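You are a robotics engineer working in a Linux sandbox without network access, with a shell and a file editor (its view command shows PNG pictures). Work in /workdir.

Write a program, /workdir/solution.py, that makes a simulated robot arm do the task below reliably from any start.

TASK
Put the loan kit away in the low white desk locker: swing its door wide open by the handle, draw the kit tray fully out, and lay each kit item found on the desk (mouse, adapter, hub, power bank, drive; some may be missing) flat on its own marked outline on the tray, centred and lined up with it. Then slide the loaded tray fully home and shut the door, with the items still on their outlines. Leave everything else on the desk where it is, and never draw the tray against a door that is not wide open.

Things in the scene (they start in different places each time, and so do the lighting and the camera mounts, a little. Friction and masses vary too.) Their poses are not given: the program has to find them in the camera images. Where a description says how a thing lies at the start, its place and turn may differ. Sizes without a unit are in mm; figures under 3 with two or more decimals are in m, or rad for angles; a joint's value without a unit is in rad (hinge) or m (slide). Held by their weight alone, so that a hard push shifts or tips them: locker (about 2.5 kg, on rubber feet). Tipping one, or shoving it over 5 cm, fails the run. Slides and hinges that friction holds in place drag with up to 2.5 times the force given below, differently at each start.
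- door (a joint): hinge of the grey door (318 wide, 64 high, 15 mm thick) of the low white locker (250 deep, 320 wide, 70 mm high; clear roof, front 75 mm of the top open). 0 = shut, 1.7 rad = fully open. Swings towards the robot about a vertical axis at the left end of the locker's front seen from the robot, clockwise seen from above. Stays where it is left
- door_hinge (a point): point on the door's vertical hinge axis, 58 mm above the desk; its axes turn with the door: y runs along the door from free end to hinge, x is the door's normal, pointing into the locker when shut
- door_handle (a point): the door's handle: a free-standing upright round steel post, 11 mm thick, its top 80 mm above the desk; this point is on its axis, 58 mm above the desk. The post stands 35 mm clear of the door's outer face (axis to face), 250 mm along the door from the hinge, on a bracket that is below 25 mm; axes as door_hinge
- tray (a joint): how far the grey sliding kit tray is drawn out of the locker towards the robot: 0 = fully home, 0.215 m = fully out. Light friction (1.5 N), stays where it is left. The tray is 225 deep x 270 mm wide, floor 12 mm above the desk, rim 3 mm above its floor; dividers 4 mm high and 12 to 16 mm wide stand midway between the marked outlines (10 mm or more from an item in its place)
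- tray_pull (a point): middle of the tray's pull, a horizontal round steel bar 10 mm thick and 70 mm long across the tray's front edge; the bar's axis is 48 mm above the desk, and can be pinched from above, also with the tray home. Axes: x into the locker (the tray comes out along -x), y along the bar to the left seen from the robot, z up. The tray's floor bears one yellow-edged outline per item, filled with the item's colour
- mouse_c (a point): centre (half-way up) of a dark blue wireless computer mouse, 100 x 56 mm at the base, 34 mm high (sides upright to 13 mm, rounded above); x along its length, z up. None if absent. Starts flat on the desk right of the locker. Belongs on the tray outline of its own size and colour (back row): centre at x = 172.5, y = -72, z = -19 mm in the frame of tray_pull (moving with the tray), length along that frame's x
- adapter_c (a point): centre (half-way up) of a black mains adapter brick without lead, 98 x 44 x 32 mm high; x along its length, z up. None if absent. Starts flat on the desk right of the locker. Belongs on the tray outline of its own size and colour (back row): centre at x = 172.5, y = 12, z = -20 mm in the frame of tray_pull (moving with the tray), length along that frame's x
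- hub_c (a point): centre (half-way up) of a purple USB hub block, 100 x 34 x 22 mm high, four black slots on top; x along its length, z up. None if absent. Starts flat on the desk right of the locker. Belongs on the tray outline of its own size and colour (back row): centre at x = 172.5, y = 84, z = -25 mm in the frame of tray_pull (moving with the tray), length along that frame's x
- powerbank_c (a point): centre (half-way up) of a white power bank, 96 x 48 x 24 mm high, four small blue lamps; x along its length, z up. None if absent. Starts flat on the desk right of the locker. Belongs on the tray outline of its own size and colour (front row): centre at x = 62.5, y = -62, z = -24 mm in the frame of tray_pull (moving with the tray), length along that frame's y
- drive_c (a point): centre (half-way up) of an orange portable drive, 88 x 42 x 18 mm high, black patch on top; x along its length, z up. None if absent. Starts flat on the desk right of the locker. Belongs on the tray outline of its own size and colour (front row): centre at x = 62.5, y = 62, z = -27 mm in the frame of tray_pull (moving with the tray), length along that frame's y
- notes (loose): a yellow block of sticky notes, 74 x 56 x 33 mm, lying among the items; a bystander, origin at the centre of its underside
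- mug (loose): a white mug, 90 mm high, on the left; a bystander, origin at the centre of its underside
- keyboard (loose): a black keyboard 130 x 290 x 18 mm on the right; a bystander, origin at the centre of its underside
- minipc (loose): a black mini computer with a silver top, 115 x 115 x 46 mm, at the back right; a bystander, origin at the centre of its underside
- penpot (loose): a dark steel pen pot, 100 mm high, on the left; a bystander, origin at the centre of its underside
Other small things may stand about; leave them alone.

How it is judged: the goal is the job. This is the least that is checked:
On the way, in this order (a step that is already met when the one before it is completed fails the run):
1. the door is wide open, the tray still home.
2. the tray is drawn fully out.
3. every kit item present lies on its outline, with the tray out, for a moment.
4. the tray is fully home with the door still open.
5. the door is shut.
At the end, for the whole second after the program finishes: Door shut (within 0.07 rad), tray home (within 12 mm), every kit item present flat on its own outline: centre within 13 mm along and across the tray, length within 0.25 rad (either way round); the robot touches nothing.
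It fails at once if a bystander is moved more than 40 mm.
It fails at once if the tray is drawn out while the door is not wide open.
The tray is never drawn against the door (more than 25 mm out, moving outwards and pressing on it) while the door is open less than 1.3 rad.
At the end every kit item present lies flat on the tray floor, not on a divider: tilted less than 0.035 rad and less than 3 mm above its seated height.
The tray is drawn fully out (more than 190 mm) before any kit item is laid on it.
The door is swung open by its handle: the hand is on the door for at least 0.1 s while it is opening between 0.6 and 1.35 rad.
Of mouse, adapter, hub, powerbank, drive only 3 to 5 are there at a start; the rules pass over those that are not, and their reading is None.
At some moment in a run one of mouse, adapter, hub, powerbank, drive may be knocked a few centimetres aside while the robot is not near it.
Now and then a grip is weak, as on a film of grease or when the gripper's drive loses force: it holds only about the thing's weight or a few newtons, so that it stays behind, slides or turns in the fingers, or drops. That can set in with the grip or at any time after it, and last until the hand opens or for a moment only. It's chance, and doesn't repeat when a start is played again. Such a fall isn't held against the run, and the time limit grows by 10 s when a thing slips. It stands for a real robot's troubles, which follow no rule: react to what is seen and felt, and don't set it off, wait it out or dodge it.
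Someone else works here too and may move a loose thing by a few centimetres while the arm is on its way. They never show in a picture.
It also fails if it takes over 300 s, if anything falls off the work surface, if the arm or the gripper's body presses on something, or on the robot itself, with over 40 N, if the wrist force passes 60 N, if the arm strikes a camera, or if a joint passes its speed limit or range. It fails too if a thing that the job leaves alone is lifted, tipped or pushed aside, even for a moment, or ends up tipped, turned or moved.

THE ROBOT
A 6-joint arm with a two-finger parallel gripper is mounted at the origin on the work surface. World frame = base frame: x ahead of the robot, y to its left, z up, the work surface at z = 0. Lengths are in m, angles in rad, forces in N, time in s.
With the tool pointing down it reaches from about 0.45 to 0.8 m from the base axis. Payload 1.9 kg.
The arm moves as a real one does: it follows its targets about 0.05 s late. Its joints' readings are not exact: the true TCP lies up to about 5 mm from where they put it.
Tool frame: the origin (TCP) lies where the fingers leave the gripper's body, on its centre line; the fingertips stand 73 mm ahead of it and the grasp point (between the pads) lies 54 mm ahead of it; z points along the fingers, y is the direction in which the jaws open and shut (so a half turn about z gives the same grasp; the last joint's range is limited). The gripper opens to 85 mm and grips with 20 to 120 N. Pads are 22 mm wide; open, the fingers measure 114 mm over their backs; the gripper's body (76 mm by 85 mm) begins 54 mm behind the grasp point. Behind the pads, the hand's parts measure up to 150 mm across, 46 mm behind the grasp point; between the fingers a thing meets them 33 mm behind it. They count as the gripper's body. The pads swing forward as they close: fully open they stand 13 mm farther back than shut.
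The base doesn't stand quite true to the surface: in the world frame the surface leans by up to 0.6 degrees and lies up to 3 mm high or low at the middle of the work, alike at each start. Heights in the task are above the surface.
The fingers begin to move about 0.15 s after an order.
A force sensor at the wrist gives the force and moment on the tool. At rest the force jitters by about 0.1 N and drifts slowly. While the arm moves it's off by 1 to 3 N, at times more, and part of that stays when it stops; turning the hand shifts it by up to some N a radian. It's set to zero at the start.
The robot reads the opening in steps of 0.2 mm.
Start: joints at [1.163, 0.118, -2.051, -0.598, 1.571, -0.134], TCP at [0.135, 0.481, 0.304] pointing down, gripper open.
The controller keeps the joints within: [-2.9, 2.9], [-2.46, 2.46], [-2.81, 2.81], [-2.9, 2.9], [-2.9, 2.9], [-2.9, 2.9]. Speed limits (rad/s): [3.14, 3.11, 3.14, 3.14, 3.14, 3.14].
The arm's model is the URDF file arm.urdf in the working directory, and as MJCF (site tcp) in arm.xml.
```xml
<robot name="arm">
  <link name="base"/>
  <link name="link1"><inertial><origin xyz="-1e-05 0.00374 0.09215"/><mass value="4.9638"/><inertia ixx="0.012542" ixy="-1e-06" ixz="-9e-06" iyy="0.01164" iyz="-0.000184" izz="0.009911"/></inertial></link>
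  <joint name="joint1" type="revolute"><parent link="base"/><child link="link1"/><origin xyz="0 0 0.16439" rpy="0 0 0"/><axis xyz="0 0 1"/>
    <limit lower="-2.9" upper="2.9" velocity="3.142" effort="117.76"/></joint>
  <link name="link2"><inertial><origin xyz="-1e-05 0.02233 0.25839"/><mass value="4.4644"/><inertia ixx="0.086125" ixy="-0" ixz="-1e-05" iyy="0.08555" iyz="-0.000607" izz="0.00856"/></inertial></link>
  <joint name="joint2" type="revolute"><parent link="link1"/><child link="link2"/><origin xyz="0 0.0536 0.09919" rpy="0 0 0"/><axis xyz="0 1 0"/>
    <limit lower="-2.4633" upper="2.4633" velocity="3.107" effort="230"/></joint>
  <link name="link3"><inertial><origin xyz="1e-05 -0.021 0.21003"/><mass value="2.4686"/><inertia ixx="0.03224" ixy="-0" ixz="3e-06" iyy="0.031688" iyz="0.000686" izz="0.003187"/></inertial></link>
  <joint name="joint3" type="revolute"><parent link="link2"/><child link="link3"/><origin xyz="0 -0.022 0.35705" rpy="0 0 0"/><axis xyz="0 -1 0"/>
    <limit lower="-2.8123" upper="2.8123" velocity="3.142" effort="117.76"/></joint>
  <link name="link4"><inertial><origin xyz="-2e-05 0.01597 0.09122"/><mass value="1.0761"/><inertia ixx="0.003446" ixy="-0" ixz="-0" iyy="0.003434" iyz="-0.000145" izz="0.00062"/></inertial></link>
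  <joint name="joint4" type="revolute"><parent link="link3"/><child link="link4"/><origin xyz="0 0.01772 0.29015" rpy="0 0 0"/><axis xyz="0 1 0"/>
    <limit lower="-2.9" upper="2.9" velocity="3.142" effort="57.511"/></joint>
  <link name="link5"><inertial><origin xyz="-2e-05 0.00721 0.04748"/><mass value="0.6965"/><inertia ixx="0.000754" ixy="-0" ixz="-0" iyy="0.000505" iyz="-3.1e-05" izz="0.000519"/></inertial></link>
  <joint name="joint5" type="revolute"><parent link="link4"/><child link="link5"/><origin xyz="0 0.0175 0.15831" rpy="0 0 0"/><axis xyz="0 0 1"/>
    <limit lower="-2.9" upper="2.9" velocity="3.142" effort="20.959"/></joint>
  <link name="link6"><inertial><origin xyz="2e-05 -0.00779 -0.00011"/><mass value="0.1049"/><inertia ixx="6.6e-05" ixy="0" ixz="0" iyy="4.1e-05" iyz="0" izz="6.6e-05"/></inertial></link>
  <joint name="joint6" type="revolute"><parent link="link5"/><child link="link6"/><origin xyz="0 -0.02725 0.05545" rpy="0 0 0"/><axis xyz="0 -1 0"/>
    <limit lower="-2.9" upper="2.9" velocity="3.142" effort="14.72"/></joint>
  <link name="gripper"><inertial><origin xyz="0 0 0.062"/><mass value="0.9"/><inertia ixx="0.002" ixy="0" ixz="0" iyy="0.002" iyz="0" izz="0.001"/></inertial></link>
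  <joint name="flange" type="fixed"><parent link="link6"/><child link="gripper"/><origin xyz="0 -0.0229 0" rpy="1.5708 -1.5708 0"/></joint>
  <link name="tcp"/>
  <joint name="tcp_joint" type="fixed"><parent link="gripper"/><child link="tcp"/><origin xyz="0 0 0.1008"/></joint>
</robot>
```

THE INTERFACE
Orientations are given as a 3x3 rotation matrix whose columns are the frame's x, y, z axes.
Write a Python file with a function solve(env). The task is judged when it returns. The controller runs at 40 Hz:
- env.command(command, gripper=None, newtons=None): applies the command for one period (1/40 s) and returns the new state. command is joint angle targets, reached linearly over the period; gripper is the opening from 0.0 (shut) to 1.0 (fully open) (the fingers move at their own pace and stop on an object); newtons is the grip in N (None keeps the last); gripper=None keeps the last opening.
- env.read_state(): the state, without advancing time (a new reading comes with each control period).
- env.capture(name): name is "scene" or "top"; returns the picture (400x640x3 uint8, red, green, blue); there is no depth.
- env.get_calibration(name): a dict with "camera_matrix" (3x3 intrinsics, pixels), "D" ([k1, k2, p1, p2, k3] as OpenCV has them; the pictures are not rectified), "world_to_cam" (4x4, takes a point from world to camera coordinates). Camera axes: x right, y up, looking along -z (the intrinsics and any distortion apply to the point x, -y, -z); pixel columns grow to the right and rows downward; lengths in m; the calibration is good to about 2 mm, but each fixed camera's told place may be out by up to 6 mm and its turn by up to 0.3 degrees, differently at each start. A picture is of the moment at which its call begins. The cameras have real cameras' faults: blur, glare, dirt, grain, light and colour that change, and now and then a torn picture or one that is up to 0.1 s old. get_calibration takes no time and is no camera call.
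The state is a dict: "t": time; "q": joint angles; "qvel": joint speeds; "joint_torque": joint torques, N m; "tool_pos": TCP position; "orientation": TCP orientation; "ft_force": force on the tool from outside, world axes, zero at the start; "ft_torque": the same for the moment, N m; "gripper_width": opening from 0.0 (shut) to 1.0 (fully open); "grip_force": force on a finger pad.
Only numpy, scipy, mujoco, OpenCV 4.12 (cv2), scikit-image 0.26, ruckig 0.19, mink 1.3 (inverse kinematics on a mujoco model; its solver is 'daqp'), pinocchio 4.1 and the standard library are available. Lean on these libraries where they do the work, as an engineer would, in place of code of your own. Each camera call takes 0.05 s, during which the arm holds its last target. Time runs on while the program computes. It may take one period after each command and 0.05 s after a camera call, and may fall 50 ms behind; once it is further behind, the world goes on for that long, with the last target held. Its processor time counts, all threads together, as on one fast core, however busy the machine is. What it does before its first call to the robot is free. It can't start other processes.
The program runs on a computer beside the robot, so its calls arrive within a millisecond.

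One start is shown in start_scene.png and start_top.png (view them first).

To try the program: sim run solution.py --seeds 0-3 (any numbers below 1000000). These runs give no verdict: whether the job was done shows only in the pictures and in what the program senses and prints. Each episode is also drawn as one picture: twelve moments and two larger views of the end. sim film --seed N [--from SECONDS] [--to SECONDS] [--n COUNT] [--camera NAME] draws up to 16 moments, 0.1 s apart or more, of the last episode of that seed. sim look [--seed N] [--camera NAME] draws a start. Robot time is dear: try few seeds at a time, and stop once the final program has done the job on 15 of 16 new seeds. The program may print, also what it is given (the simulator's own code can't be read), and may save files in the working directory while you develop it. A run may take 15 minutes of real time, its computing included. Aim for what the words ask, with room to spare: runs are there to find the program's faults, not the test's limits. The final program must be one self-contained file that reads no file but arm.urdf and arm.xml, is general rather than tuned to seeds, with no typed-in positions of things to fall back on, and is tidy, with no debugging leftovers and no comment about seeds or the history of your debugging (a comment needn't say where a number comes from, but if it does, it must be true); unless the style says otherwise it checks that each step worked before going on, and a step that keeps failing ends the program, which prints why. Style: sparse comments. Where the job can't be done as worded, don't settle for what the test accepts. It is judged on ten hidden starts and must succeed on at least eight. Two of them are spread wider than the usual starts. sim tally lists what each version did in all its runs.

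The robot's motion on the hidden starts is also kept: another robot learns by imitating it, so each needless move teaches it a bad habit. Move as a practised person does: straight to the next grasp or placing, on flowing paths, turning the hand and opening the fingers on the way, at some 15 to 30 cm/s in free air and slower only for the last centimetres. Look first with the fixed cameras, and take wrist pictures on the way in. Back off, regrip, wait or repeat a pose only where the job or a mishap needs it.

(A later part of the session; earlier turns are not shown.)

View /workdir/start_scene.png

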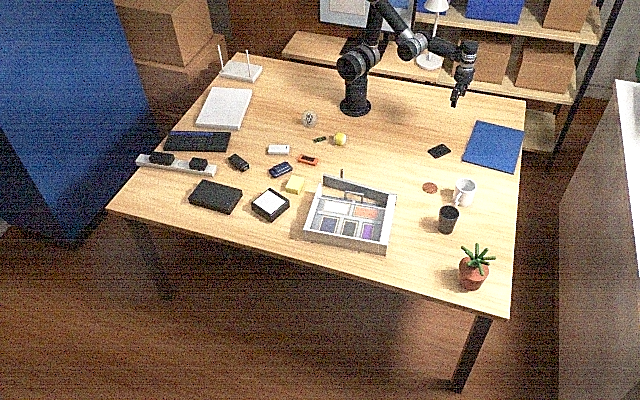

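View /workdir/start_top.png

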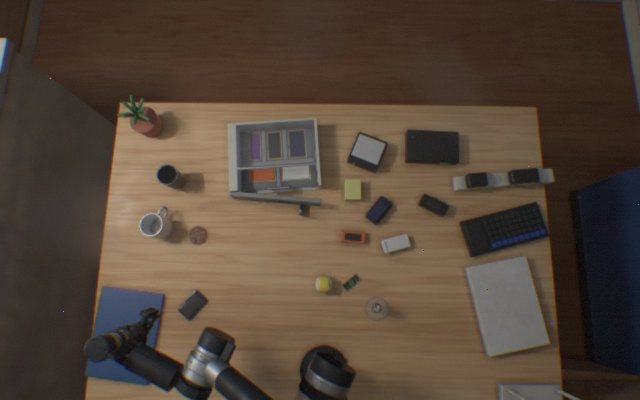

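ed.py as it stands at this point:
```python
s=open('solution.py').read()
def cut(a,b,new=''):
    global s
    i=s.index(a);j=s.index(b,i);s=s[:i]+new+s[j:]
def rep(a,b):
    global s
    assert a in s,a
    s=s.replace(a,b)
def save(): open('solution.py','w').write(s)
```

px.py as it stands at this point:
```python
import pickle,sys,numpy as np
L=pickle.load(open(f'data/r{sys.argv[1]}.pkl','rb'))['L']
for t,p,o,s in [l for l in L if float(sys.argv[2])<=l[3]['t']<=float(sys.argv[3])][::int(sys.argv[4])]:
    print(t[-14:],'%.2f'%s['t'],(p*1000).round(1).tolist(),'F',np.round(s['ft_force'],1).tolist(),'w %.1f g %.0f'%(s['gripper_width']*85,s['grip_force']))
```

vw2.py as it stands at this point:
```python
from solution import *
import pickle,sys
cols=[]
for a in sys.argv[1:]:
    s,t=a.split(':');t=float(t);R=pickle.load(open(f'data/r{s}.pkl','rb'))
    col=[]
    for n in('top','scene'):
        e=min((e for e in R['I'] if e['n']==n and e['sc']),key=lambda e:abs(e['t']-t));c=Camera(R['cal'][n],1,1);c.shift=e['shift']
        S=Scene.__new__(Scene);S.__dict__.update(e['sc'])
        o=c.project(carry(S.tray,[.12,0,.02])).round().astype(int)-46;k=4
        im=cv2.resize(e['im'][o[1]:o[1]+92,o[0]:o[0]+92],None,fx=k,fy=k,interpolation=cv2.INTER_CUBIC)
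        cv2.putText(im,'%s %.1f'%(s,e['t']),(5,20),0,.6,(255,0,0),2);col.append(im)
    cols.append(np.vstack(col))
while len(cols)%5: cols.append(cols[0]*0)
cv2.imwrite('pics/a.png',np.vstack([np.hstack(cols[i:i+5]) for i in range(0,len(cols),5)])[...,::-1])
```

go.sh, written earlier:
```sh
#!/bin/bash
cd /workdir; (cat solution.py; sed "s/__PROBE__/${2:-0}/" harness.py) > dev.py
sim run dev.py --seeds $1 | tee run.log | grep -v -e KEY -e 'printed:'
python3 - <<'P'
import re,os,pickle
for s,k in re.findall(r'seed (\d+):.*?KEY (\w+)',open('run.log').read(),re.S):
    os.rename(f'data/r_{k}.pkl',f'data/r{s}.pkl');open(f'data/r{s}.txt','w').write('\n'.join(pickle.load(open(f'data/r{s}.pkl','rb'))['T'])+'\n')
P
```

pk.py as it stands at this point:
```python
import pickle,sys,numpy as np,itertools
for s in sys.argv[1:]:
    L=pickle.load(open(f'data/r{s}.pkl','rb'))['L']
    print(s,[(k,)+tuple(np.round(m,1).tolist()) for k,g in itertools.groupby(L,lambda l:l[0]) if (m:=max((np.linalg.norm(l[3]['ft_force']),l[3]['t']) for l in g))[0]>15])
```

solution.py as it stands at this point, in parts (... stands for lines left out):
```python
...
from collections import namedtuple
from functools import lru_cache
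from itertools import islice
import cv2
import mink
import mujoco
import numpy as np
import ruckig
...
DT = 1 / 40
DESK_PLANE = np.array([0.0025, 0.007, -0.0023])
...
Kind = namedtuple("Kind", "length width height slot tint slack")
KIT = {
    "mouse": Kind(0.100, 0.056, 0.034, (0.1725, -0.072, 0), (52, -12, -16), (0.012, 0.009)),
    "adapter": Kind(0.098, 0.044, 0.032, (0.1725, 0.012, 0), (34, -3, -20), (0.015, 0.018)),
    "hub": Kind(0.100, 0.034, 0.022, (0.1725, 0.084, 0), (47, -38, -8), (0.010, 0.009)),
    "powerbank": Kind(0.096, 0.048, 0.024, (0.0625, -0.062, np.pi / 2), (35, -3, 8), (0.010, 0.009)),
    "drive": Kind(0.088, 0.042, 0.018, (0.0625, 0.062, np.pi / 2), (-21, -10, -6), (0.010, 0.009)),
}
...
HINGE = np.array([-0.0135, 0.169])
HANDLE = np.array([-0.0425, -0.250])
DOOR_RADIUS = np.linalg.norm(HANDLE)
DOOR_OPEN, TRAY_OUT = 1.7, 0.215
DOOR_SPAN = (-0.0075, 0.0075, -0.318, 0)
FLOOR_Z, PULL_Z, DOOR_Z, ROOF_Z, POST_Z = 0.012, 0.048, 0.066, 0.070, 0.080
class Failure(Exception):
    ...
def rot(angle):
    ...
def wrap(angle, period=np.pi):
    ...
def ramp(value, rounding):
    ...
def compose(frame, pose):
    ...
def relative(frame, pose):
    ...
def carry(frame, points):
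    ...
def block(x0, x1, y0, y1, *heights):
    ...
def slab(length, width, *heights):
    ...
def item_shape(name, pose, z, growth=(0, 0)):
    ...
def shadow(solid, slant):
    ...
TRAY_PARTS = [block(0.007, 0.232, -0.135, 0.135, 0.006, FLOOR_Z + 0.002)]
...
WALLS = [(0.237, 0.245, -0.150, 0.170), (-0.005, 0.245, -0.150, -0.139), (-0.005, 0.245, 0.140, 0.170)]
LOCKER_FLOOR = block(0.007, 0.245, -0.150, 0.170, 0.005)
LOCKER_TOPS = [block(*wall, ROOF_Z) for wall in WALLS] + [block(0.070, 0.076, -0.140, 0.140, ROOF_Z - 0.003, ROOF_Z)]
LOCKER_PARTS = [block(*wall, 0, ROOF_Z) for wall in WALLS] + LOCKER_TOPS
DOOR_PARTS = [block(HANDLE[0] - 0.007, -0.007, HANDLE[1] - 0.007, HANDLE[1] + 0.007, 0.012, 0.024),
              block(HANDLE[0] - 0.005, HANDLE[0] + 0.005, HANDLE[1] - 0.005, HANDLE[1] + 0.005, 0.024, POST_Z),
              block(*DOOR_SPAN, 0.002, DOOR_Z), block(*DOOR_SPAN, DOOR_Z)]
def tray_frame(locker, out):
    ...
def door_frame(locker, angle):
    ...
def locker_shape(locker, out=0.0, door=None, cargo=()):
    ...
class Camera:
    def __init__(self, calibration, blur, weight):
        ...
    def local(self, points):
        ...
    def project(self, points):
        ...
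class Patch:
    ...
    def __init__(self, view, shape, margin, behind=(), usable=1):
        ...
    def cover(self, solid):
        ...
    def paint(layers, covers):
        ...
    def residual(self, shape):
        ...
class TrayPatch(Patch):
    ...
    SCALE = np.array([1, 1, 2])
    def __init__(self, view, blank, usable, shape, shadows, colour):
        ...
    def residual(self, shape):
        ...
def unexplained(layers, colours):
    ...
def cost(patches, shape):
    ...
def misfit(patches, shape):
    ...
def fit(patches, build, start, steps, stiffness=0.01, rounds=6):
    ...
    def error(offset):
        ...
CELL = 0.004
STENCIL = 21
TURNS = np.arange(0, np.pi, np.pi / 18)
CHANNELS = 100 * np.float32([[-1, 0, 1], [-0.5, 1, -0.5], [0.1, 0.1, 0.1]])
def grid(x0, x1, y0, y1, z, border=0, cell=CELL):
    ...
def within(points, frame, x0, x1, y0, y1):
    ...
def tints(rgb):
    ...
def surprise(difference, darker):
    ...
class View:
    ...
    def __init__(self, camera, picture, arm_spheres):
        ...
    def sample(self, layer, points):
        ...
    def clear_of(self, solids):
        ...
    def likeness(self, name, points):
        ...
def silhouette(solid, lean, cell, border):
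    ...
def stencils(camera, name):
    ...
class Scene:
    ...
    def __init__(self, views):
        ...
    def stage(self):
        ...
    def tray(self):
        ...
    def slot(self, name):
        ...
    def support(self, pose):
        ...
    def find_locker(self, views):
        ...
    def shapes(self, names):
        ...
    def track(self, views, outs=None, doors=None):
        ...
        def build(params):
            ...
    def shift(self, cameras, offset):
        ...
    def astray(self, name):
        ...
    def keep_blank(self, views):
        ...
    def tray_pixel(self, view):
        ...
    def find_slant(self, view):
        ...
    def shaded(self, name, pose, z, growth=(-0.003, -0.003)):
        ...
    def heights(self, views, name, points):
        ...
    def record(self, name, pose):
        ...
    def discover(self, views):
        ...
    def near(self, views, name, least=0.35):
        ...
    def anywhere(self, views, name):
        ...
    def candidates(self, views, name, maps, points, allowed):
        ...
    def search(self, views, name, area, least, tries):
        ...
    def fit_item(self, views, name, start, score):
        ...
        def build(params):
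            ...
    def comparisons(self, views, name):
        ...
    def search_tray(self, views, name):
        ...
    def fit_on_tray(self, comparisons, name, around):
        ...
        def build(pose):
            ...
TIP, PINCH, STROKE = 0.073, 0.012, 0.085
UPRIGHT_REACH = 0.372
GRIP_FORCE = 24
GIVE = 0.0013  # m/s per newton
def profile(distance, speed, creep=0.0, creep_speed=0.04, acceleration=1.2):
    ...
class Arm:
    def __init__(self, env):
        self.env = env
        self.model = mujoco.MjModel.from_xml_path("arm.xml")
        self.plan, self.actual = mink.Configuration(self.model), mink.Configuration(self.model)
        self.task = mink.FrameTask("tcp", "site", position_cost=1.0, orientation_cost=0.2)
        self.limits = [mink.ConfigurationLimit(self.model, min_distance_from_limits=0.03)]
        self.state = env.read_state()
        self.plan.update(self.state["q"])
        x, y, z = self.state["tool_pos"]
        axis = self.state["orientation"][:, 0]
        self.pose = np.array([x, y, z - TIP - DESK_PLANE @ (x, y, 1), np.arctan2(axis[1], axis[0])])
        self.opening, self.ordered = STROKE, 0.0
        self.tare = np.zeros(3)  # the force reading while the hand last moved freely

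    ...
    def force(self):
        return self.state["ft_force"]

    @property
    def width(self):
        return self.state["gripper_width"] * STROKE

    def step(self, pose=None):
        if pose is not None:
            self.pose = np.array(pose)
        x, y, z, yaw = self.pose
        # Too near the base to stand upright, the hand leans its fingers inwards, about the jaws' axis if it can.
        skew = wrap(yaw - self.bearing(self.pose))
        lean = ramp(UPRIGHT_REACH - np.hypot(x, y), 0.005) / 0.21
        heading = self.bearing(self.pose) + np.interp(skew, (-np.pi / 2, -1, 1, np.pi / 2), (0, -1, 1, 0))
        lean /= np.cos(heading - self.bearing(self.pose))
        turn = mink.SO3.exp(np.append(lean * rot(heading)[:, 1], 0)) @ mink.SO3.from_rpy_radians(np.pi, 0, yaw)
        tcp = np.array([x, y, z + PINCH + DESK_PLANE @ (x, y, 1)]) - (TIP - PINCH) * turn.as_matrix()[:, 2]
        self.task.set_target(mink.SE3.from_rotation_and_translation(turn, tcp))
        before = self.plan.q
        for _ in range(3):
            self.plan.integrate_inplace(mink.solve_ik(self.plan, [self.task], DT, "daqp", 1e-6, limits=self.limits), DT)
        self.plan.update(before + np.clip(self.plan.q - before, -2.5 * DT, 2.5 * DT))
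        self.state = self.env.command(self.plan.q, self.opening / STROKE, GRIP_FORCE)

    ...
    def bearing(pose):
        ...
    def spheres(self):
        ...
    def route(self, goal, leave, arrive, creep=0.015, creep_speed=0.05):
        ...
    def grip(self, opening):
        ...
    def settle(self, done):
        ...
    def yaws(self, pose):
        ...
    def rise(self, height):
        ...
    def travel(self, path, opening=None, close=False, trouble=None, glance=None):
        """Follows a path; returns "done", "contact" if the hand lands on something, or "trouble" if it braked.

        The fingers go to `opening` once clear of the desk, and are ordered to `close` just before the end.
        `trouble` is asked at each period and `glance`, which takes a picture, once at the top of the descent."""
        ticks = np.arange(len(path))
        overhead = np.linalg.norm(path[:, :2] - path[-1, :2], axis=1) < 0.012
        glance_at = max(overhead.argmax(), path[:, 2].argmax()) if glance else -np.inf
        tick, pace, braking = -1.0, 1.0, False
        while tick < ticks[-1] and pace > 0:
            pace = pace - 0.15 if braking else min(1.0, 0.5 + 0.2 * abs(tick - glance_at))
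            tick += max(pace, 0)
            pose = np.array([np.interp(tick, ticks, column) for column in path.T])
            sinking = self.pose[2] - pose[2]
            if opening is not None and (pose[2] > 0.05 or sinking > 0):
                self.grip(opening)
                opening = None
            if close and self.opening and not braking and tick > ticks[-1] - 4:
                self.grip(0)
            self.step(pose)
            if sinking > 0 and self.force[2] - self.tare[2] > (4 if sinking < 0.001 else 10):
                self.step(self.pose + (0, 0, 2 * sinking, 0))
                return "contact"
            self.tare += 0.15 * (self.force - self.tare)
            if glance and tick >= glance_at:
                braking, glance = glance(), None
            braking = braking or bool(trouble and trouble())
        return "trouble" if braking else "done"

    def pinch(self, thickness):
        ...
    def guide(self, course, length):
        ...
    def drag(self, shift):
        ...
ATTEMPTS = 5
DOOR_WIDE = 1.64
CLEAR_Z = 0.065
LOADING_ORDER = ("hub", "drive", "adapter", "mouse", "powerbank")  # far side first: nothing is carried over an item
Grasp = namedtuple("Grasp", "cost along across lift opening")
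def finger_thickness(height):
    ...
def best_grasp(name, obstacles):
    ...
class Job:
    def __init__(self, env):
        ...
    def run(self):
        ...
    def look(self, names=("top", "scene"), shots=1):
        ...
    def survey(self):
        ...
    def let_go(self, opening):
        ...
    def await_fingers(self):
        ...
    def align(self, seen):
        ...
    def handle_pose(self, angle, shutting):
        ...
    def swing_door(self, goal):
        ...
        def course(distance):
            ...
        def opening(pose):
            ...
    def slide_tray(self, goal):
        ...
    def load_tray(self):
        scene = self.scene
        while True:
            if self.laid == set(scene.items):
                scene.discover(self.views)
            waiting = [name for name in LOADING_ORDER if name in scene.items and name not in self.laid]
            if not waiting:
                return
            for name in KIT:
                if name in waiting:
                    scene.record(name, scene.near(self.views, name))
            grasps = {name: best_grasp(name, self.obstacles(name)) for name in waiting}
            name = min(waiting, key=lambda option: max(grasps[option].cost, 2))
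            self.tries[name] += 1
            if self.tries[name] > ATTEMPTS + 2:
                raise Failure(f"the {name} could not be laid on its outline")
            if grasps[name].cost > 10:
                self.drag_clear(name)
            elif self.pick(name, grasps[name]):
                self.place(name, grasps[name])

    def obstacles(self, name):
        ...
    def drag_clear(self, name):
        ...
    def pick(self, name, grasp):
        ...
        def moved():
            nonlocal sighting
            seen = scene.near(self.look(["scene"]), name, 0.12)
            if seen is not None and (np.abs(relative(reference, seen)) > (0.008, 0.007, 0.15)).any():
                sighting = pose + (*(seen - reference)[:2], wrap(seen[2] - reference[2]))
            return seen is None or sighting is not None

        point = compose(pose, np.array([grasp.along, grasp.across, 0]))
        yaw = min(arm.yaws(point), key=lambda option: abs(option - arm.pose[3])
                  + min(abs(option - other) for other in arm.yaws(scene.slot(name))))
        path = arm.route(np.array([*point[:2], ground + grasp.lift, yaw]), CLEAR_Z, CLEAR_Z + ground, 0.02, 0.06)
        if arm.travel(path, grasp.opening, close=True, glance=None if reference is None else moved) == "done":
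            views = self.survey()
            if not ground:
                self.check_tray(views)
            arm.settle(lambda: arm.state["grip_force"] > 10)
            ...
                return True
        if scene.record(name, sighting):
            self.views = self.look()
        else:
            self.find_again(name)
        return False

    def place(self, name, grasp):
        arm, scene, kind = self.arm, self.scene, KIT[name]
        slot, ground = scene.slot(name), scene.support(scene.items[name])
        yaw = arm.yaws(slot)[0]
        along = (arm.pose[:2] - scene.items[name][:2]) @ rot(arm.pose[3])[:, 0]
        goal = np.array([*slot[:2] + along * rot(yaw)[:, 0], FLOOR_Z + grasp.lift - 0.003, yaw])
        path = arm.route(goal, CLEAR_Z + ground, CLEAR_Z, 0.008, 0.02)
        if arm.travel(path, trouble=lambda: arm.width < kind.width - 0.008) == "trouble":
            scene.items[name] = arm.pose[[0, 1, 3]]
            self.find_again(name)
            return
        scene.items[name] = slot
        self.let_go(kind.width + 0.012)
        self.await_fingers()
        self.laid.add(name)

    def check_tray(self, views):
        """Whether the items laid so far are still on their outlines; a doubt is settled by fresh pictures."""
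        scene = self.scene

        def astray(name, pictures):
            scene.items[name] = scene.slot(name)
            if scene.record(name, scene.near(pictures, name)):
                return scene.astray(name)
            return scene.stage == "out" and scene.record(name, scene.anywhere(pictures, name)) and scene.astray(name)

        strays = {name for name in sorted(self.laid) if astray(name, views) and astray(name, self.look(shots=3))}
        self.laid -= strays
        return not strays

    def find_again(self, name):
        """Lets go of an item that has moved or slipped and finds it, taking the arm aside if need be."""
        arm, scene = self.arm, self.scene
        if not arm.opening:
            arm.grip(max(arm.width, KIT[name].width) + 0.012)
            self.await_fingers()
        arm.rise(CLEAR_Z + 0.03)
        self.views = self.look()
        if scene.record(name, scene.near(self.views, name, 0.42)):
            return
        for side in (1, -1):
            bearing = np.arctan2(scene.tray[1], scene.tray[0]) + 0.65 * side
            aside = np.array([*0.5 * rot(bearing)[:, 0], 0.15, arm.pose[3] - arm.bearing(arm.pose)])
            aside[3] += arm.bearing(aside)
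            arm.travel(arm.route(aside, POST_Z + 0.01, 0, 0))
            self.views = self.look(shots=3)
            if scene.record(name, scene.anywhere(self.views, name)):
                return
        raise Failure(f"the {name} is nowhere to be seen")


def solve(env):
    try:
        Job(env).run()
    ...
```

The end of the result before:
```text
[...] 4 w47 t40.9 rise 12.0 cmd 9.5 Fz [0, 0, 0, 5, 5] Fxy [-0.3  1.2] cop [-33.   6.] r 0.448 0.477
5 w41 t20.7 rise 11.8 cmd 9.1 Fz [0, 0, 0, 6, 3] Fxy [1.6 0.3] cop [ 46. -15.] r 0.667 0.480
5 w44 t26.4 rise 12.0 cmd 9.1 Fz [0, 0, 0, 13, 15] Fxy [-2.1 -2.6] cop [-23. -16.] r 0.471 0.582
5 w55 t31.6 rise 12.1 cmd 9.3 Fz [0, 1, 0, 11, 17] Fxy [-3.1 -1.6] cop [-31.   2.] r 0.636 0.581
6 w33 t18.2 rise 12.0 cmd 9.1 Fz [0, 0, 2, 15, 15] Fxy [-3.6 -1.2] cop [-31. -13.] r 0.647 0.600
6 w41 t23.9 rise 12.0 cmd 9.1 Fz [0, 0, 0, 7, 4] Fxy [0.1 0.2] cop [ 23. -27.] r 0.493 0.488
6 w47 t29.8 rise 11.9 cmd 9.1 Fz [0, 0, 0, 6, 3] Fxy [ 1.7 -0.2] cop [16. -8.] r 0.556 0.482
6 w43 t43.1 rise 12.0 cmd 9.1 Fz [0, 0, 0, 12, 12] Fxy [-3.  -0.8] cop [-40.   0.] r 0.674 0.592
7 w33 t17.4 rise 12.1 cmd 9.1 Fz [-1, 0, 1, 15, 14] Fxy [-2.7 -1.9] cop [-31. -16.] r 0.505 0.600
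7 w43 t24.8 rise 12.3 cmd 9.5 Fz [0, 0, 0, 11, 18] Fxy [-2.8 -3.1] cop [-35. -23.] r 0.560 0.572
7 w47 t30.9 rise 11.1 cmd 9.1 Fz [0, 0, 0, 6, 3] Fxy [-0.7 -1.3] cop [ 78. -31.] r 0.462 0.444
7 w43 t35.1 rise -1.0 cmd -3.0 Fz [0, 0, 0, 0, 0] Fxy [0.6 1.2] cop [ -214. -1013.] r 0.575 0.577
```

```bash
cd /workdir; python3 - <<'E'
from ed import *
rep('''    def step(self, pose=None):''','''    @property
    def height(self):
        x, y, z = self.state["tool_pos"] + (TIP - PINCH) * self.state["orientation"][:, 2]
        return z - PINCH - DESK_PLANE @ (x, y, 1)

    def contact_point(self):
        """Where, from the fingertips, the held thing is being pushed up."""
        force, torque = self.force - self.tare, self.state["ft_torque"] - self.tare_torque
        return (np.array([-torque[1], torque[0]]) - TIP * force[:2]) / max(force[2], 1)

    def step(self, pose=None):''')
rep("self.tare = np.zeros(3)  # the force reading while","self.tare, self.tare_torque = np.zeros((2, 3))  # the readings while")
rep("            if glance and tick >=","            self.tare_torque += 0.15 * (self.state[\"ft_torque\"] - self.tare_torque)\n            if glance and tick >=")
cut("    def place(","    def check_tray",'''    def place(self, name, grasp):
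        arm, scene, kind = self.arm, self.scene, KIT[name]
        slot, ground = scene.slot(name), scene.support(scene.items[name])
        yaw, seat = arm.yaws(slot)[0], arm.height - ground + FLOOR_Z
        along = (arm.pose[:2] - scene.items[name][:2]) @ rot(arm.pose[3])[:, 0]
        aim = compose(slot, np.array([-0.0025 * np.cos(kind.slot[2]), 0, 0]))  # the back row has the rim close behind
        lengthwise = np.append(rot(yaw)[:, 0], (0, 0))
        goal = np.array([*aim[:2], FLOOR_Z + grasp.lift - 0.003, yaw]) + along * lengthwise
        path = arm.route(goal, CLEAR_Z + ground, CLEAR_Z, 0.008, 0.02)
        outcome = arm.travel(path, trouble=lambda: arm.width < kind.width - 0.008)
        if outcome == "trouble":
            scene.items[name] = arm.pose[[0, 1, 3]]
            self.find_again(name)
            return
        # A touch-down a few millimetres high means that one end has caught the rim or a divider.
        away = -np.sign(arm.contact_point() @ lengthwise[:2]) * lengthwise
        for shift in (0.007, -0.007, 0):
            tilt = np.hypot(*arm.state["orientation"][:2, 2])
            if outcome != "contact" or not 0.0013 < arm.height - seat - tilt * kind.width / 2 < 0.005:
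                break
            above = np.array([*(goal + shift * away)[:2], arm.height + 0.002, yaw])
            outcome = arm.travel(np.vstack([np.linspace(arm.pose, above, 9), np.linspace(above, goal + shift * away, 16)]))
        scene.items[name] = slot
        self.let_go(kind.width + 0.012)
        self.await_fingers()
        self.laid.add(name)

''')
rep('arm.settle(lambda: arm.state["grip_force"] > 10)','arm.settle(lambda: arm.state["grip_force"] > 0.5 and arm.width < KIT[name].width + 0.001)')
rep("                if name in waiting:\n","                if name in waiting and not scene.support(scene.items[name]):\n")
cut("    def find_again(","def solve",'''    def find_again(self, name):
        """Lets go of an item that has moved or slipped, and takes the arm out of the cameras' way to find it."""
        arm, scene = self.arm, self.scene
        if not arm.opening:
            arm.grip(max(arm.width, KIT[name].width) + 0.012)
            if arm.pose[2] < CLEAR_Z:
                self.await_fingers()
        bearing = np.arctan2(arm.pose[1], arm.pose[0])
        side = 1 if relative(scene.tray, arm.pose[:3])[1] < -0.12 else -1
        for swing in (0.45 * side, -0.6 * side, 0.9 * side):
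            aside = np.array([*0.5 * rot(bearing + swing)[:, 0], 0.14, arm.pose[3] + swing])
            arm.travel(arm.route(aside, POST_Z, 0, 0))
            self.views = self.look(shots=3)
            if scene.record(name, scene.anywhere(self.views, name)):
                return
        raise Failure(f"the {name} is nowhere to be seen")


''')
save()
E
cat > sm.sh <<'E'
for s in "$@"; do echo "== $s $(grep -h -o 'shift.*' data/r$s.txt | tr '\n' ' ') $(grep 'track' data/r$s.txt | tail -1)"; grep -h -e 'False' -e find_again -e drag -e trouble -e anywhere -e 'None$' -e 'pick travel contact' -e 'tray travel contact' -e 'door travel contact' data/r$s.txt | cut -c1-170; python3 - $s <<'P'
import re,sys
t=open(f'data/r{sys.argv[1]}.txt').read();D={}
for n,v in re.findall(r'check_tray near (\w+) .*slot(\[.*\])',t): D.setdefault(n,[]).append(v.replace(' ',''))
for n in D: print('   ',n,*D[n])
print('    picks',re.findall(r' pick (\w+) \[\[(\d+)',t),'place moves',len(re.findall('place travel',t)))
P
done
E
./go.sh 8-13; bash sm.sh 8 9 10 11 12 13
```

```text
seed 8: ran (46.82 s, 2.34 s of it while the program computed)
  peaks (forces smoothed over 0.04 s; joint_speed as a share of its limit): {'wrist_N': 22.18, 'joint_speed': 0.61}; upsets: ['mouse was moved 16 mm at 13.4 s', 'drive knocked at 17.2 s']
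    Put away: mouse, hub, powerbank, drive
seed 9: ran (68.68 s, 3.16 s of it while the program computed)
  peaks (forces smoothed over 0.04 s; joint_speed as a share of its limit): {'wrist_N': 29.58, 'joint_speed': 0.59}; upsets: ['mouse was moved 22 mm at 3.5 s', 'drive knocked at 46.2 s']
    Put away: mouse, adapter, hub, powerbank, drive
seed 10: stopped at 83.85 s: the program stopped with an error, or used up its computing time (83.85 s, 4.0 s of it while the program computed)
  peaks (forces smoothed over 0.04 s; joint_speed as a share of its limit): {'wrist_N': 29.55, 'joint_speed': 0.58}; upsets: ['powerbank knocked at 17.9 s']
    Traceback (most recent call last):
      File "/workdir/dev.py", line 1130, in solve
        pickle.dump(dict(L=R.L,I=R.I,T=T,cal=CAL),open(f'data/r_{key}.pkl','wb'))
        ~~~~~~~~~~~^^^^^^^^^^^^^^^^^^^^^^^^^^^^^^^^^^^^^^^^^^^^^^^^^^^^^^^^^^^^^^
    OSError: [Errno 27] File too large
    Put away: mouse, powerbank, drive
seed 11: ran (54.37 s, 2.72 s of it while the program computed)
  peaks (forces smoothed over 0.04 s; joint_speed as a share of its limit): {'wrist_N': 20.57, 'joint_speed': 0.6}; upsets: ['powerbank knocked at 25.6 s']
    Put away: mouse, adapter, hub, powerbank, drive
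seed 12: ran (41.73 s, 1.75 s of it while the program computed)
  peaks (forces smoothed over 0.04 s; joint_speed as a share of its limit): {'wrist_N': 32.32, 'joint_speed': 0.45}; upsets: ['mouse knocked at 17.4 s']
    Put away: mouse, adapter, powerbank
seed 13: ran (50.18 s, 3.13 s of it while the program computed)
  peaks (forces smoothed over 0.04 s; joint_speed as a share of its limit): {'wrist_N': 42.33, 'joint_speed': 0.6}; upsets: ['locker was moved 32 mm at 3.3 s']
    Put away: adapter, hub, powerbank, drive
seed 8 drawn, picture: /workdir/pics/film_42_8.png
seed 9 drawn, picture: /workdir/pics/film_42_9.png
seed 10 drawn, picture: /workdir/pics/film_42_10.png
seed 11 drawn, picture: /workdir/pics/film_42_11.png
seed 12 drawn, picture: /workdir/pics/film_42_12.png
seed 13 drawn, picture: /workdir/pics/film_42_13.png
6 run
== 8 shift [0.2 2.7] shift [-5.  -0.8]  44.37 /swing_door track [585, 107, 152] out -1.2 door -0.004
19.69 /pick travel trouble [627, -293, 76, -1377] dz 69.4 w 66.0
19.79  pick drive [[420, 0, 0, 7, 66]] False w 66.0
19.79  near mouse 2 [(0.5, 0.32)] None
41.23 /swing_door/check_tray near hub 2 0 None
41.23 /swing_door/check_tray near mouse 2 0 None
44.42 /check_tray near hub 2 0 None
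44.42 /check_tray near mouse 2 0 None
    hub [-6,-4,-5] [-6,-5,-4] [-5,-4,-10] [-5,-4,-18]
    drive [5,0,-14] [7,0,-21] [6,0,-43] [7,-3,-8] [6,-5,-15]
    mouse [5,-2,9] [5,-4,10]
    powerbank [6,-1,-44] [5,-2,-26] [4,-5,-14]
    picks [('hub', '420'), ('drive', '420'), ('drive', '420'), ('mouse', '300'), ('powerbank', '420')] place moves 4
== 9 shift [ 0.  -2.8] shift [-6.  -0.6] shift [2.2 0.2]  66.16 /swing_door track [536, 154, 98] out -4.8 door -0.006
48.05 /swing_door/check_tray near adapter 2 0 None
48.35 /swing_door/check_tray near hub 2 0 None
48.40 /swing_door/check_tray near mouse 2 0 None
62.88 /swing_door/check_tray near adapter 2 0 None
62.88 /swing_door/check_tray near hub 2 0 None
62.88 /swing_door/check_tray near mouse 2 0 None
66.18 /check_tray near adapter 2 0 None
66.18 /check_tray near hub 2 0 None
66.18 /check_tray near mouse 2 0 None
    hub [1,-1,20] [0,-1,25] [1,0,4] [2,0,8] [1,0,21] [1,0,13]
    drive [3,-1,26] [4,-2,8] [5,-2,9] [4,-1,-15] [22,21,-45] [22,21,-41] [-2,-5,19] [-1,-8,5] [-1,-3,-1]
    adapter [5,1,-19] [4,-3,24] [4,0,-36] [4,-4,-73]
    mouse [4,-1,25] [5,1,28] [5,-2,59]
    powerbank [-3,-1,-40] [0,-11,24] [-4,-1,-39] [0,-9,11] [0,-5,7]
    picks [('hub', '420'), ('drive', '420'), ('adapter', '420'), ('mouse', '300'), ('powerbank', '420'), ('drive', '420')] place moves 6
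== 10  
    picks [] place moves 0
== 11  
== 12  
== 13  
Traceback (most recent call last):
  File "<stdin>", line 3, in <module>
_pickle.UnpicklingError: pickle data was truncated
grep: data/r11.txt: No such file or directory
grep: data/r11.txt: No such file or directory
grep: data/r11.txt: No such file or directory
Traceback (most recent call last):
  File "<stdin>", line 2, in <module>
FileNotFoundError: [Errno 2] No such file or directory: 'data/r11.txt'
grep: data/r12.txt: No such file or directory
grep: data/r12.txt: No such file or directory
grep: data/r12.txt: No such file or directory
Traceback (most recent call last):
  File "<stdin>", line 2, in <module>
FileNotFoundError: [Errno 2] No such file or directory: 'data/r12.txt'
grep: data/r13.txt: No such file or directory
grep: data/r13.txt: No such file or directory
grep: data/r13.txt: No such file or directory
Traceback (most recent call last):
  File "<stdin>", line 2, in <module>
FileNotFoundError: [Errno 2] No such file or directory: 'data/r13.txt'
```

```bash
cd /workdir; python3 - <<'P'
import re,os,pickle
for s,k in re.findall(r'seed (\d+):.*?KEY (\w+)',open('run.log').read(),re.S):
  if int(s)>10:
    os.rename(f'data/r_{k}.pkl',f'data/r{s}.pkl');open(f'data/r{s}.txt','w').write('\n'.join(pickle.load(open(f'data/r{s}.pkl','rb'))['T'])+'\n')
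P
ls -la data/r10.pkl; sed -i 's/I=R.I,T=T/I=R.I[:115],T=T/' harness.py; bash sm.sh 11 12 13; head -16 data/r13.txt; python3 px.py 13 3 4.7 4; python3 pk.py 8 9 11 12 13; python3 px.py 8 13.4 13.42 1; python3 px.py 9 3.5 3.52 1;python3 px.py 2 13.8 13.82 1; python3 vw2.py 8:7.3 8:41.1 8:44.3 9:48 9:66 11:51.7 12:39 13:47.5 13:4.7 13:0.1
```

View /workdir/pics/a.png

View /workdir/pics/film_42_10.png

```text
-rw-r--r-- 1 agent agent 67108864 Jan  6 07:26 data/r10.pkl
== 11 shift [-0.4  3.3] shift [7.  1.1]  51.84 /swing_door track [620, 155, 167] out 0.9 door 0.018
48.51 /swing_door/check_tray near adapter 2 0 None
48.51 /swing_door/check_tray near hub 2 0 None
48.56 /swing_door/check_tray near mouse 2 0 None
51.87 /check_tray near adapter 2 0 None
51.87 /check_tray near hub 2 0 None
51.87 /check_tray near mouse 2 0 None
    hub [-1,0,33] [-2,0,39] [0,0,39] [-1,0,25] [0,0,35]
    drive [1,-1,11] [2,-2,15] [2,-2,19] [1,-2,14] [0,-5,22] [0,-6,9]
    adapter [1,-7,3] [-1,-7,-42] [3,-6,20]
    mouse [0,3,20] [3,2,20]
    powerbank [2,-2,7] [1,-7,97] [1,-10,-18]
    picks [('hub', '420'), ('drive', '420'), ('adapter', '420'), ('mouse', '300'), ('powerbank', '420')] place moves 5
== 12 shift [ 0.  -1.6] shift [-7.  -0.6]  39.33 /swing_door track [538, 217, 76] out -2.2 door -0.011
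36.08 /swing_door/check_tray near adapter 2 0 None
36.08 /swing_door/check_tray near mouse 2 0 None
39.36 /check_tray near adapter 2 0 None
39.36 /check_tray near mouse 2 0 None
    adapter [-5,1,5] [-3,2,-20] [-6,1,-7]
    mouse [1,0,6] [1,0,9]
    powerbank [-3,-2,-11] [-2,-6,25] [-3,-5,9]
    picks [('adapter', '420'), ('mouse', '300'), ('powerbank', '420')] place moves 3
== 13 shift [-0.4 -1.4] shift [-4.4 -0.3]  47.73 /swing_door track [587, 7, 73] out -5.2 door 0.001
4.03 /slide_tray/swing_door travel contact [559, -55, 61, -217] dz 11.2 w 44.9
5.11 /slide_tray/swing_door travel contact [550, -60, 62, -229] dz 12.3 w 44.9
6.06 /slide_tray/swing_door travel contact [534, -65, 75, -245] dz 24.7 w 45.1
6.62 /slide_tray/swing_door travel contact [534, -67, 75, -249] dz 24.7 w 34.2
27.34 /pick near adapter 1 [(0.55, 0.19), (0.33, 0.07)] None
44.52 /swing_door/check_tray near adapter 2 0 None
44.52 /swing_door/check_tray near hub 2 0 None
47.75 /check_tray near adapter 2 0 None
47.75 /check_tray near hub 2 0 None
    hub [3,-2,-3] [2,-3,20] [3,-3,6] [3,-3,-5]
    drive [2,0,25] [3,-1,11] [2,0,-2] [4,-5,5] [4,-3,13]
    adapter [6,-2,36] [7,1,46]
    powerbank [-2,-1,28] [-1,-6,25] [-1,-6,30]
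    picks [('hub', '420'), ('drive', '420'), ('adapter', '420'), ('powerbank', '420')] place moves 4
0.78  track [609, 31, 93] out -0.9 door 0.006
0.96  discover {'adapter': [639, -226, 1881], 'hub': [402, -270, 114], 'powerbank': [537, -360, 2228], 'drive': [507, -237, 539]}
4.03 /slide_tray/swing_door travel contact [559, -55, 61, -217] dz 11.2 w 44.9
4.36 /slide_tray/swing_door track [605, 26, 108] out 9.2 door 0.031
5.11 /slide_tray/swing_door travel contact [550, -60, 62, -229] dz 12.3 w 44.9
5.43 /slide_tray/swing_door track [604, 20, 123] out 12.6 door 0.095
6.06 /slide_tray/swing_door travel contact [534, -65, 75, -245] dz 24.7 w 45.1
6.40 /slide_tray/swing_door track [603, 14, 133] out 11.6 door 0.100
6.62 /slide_tray/swing_door travel contact [534, -67, 75, -249] dz 24.7 w 34.2
6.96 /slide_tray/swing_door track [603, 4, 126] out 10.3 door 0.092
7.93 /slide_tray/swing_door travel done [534, -81, 50, -275] dz 0.0 w 44.9
8.28 /slide_tray/swing_door pinch w 9.9
8.47 /slide_tray/swing_door track [602, 4, 100] out 9.6 door 0.086
8.47 /slide_tray/swing_door shift [-0.4 -1.4]
11.39 /slide_tray/swing_door guide 394.1/394.1 True off [-6, -7, -1, 2]
11.63 /slide_tray/swing_door track [602, 7, 78] out 11.2 door 1.570
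ng_door/travel 3.01 [464.3, 65.2, 215.1, 121.7] F [-1.0, 0.8, 1.7] w 44.9 g 0
ng_door/travel 3.11 [482.3, 42.5, 195.6, 57.5] F [-2.1, -0.1, 2.1] w 44.9 g 0
ng_door/travel 3.21 [500.2, 19.8, 175.6, -6.8] F [1.7, -0.4, 2.5] w 44.9 g 0
ng_door/travel 3.31 [518.2, -3.0, 155.6, -71.0] F [-0.5, -0.4, -1.2] w 44.9 g 0
ng_door/travel 3.41 [536.1, -25.6, 135.6, -134.9] F [-0.4, -0.2, -1.1] w 44.9 g 0
ng_door/travel 3.51 [550.6, -43.9, 115.6, -186.7] F [-0.6, 2.2, 0.5] w 44.9 g 0
ng_door/travel 3.61 [557.9, -53.1, 95.7, -212.8] F [2.0, 0.5, -0.3] w 44.9 g 0
ng_door/travel 3.71 [559.1, -54.6, 78.5, -216.9] F [-0.6, 0.6, -1.7] w 44.9 g 0
ng_door/travel 3.81 [559.1, -54.6, 70.2, -216.9] F [0.0, 0.6, -0.3] w 44.9 g 0
ng_door/travel 3.91 [559.1, -54.6, 64.2, -216.9] F [0.4, 0.3, 0.6] w 44.9 g 0
ng_door/travel 4.01 [559.1, -54.6, 58.2, -216.9] F [-3.0, 1.1, 19.7] w 44.9 g 11
ng_door/travel 4.41 [559.1, -54.6, 61.3, -216.9] F [-0.2, 21.3, 28.9] w 28.2 g 14
ng_door/travel 4.51 [559.1, -54.6, 64.3, -216.9] F [0.6, 20.3, 19.3] w 28.2 g 9
ng_door/travel 4.61 [557.4, -55.6, 70.1, -219.3] F [0.5, 0.2, -0.2] w 37.7 g 0
8 [('/slide_tray/swing_door/guide', 16.7, 5.5), ('/place/travel', 16.0, 17.0), ('/place/travel', 15.8, 29.8), ('/slide_tray/guide', 21.9, 38.3), ('/slide_tray', 20.6, 38.4), ('/swing_door/guide', 23.6, 44.2), ('/swing_door', 22.6, 44.2)]
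9 [('/slide_tray/swing_door/pinch', 18.4, 3.9), ('/slide_tray/swing_door/guide', 20.9, 5.0), ('/slide_tray/pinch', 33.2, 9.7), ('/place/travel', 16.5, 17.7), ('/place/travel', 16.5, 30.3), ('/place/travel', 16.8, 35.2), ('/slide_tray/guide', 27.5, 45.1), ('/slide_tray', 26.5, 45.1), ('/swing_door/pinch', 19.1, 47.8), ('/slide_tray/guide', 31.8, 60.0), ('/slide_tray', 30.8, 60.0), ('/swing_door/pinch', 19.5, 62.6), ('/swing_door/guide', 16.8, 64.6)]
11 [('/slide_tray/swing_door/pinch', 15.8, 4.2), ('/slide_tray/guide', 25.1, 45.4), ('/slide_tray', 22.0, 45.5), ('/swing_door/pinch', 19.7, 48.2)]
12 [('/slide_tray/pinch', 38.6, 9.8), ('/place/travel', 17.5, 18.6), ('/place/travel', 17.0, 23.2), ('/slide_tray/guide', 29.4, 33.0), ('/slide_tray', 28.2, 33.1), ('/swing_door/guide', 23.3, 39.1), ('/swing_door', 22.4, 39.1)]
13 [('/slide_tray/swing_door/travel', 32.7, 4.0), ('/slide_tray/swing_door', 35.7, 4.4), ('/slide_tray/swing_door/travel', 35.9, 4.4), ('/slide_tray/swing_door', 39.6, 5.5), ('/slide_tray/swing_door/travel', 44.1, 6.1), ('/slide_tray/swing_door', 37.0, 6.4), ('/slide_tray/swing_door/travel', 37.1, 6.4), ('/slide_tray/swing_door', 37.3, 7.0), ('/slide_tray/swing_door/travel', 37.4, 7.0), ('/slide_tray/swing_door/guide', 18.1, 9.7), ('/slide_tray/guide', 26.0, 41.6), ('/slide_tray', 24.6, 41.7), ('/swing_door/guide', 22.9, 47.5), ('/swing_door', 21.0, 47.5)]
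/pick/travel 13.40 [483.9, -106.9, 94.8, -2002.5] F [-0.4, 1.7, -0.3] w 58.0 g 0
ng_door/travel 3.52 [443.4, 74.9, 51.1, 17.7] F [-1.6, -0.9, -0.1] w 44.9 g 0
/pick/travel 13.80 [343.7, -204.8, 95.0, -1639.2] F [-0.8, -0.8, 0.6] w 58.0 g 0
```

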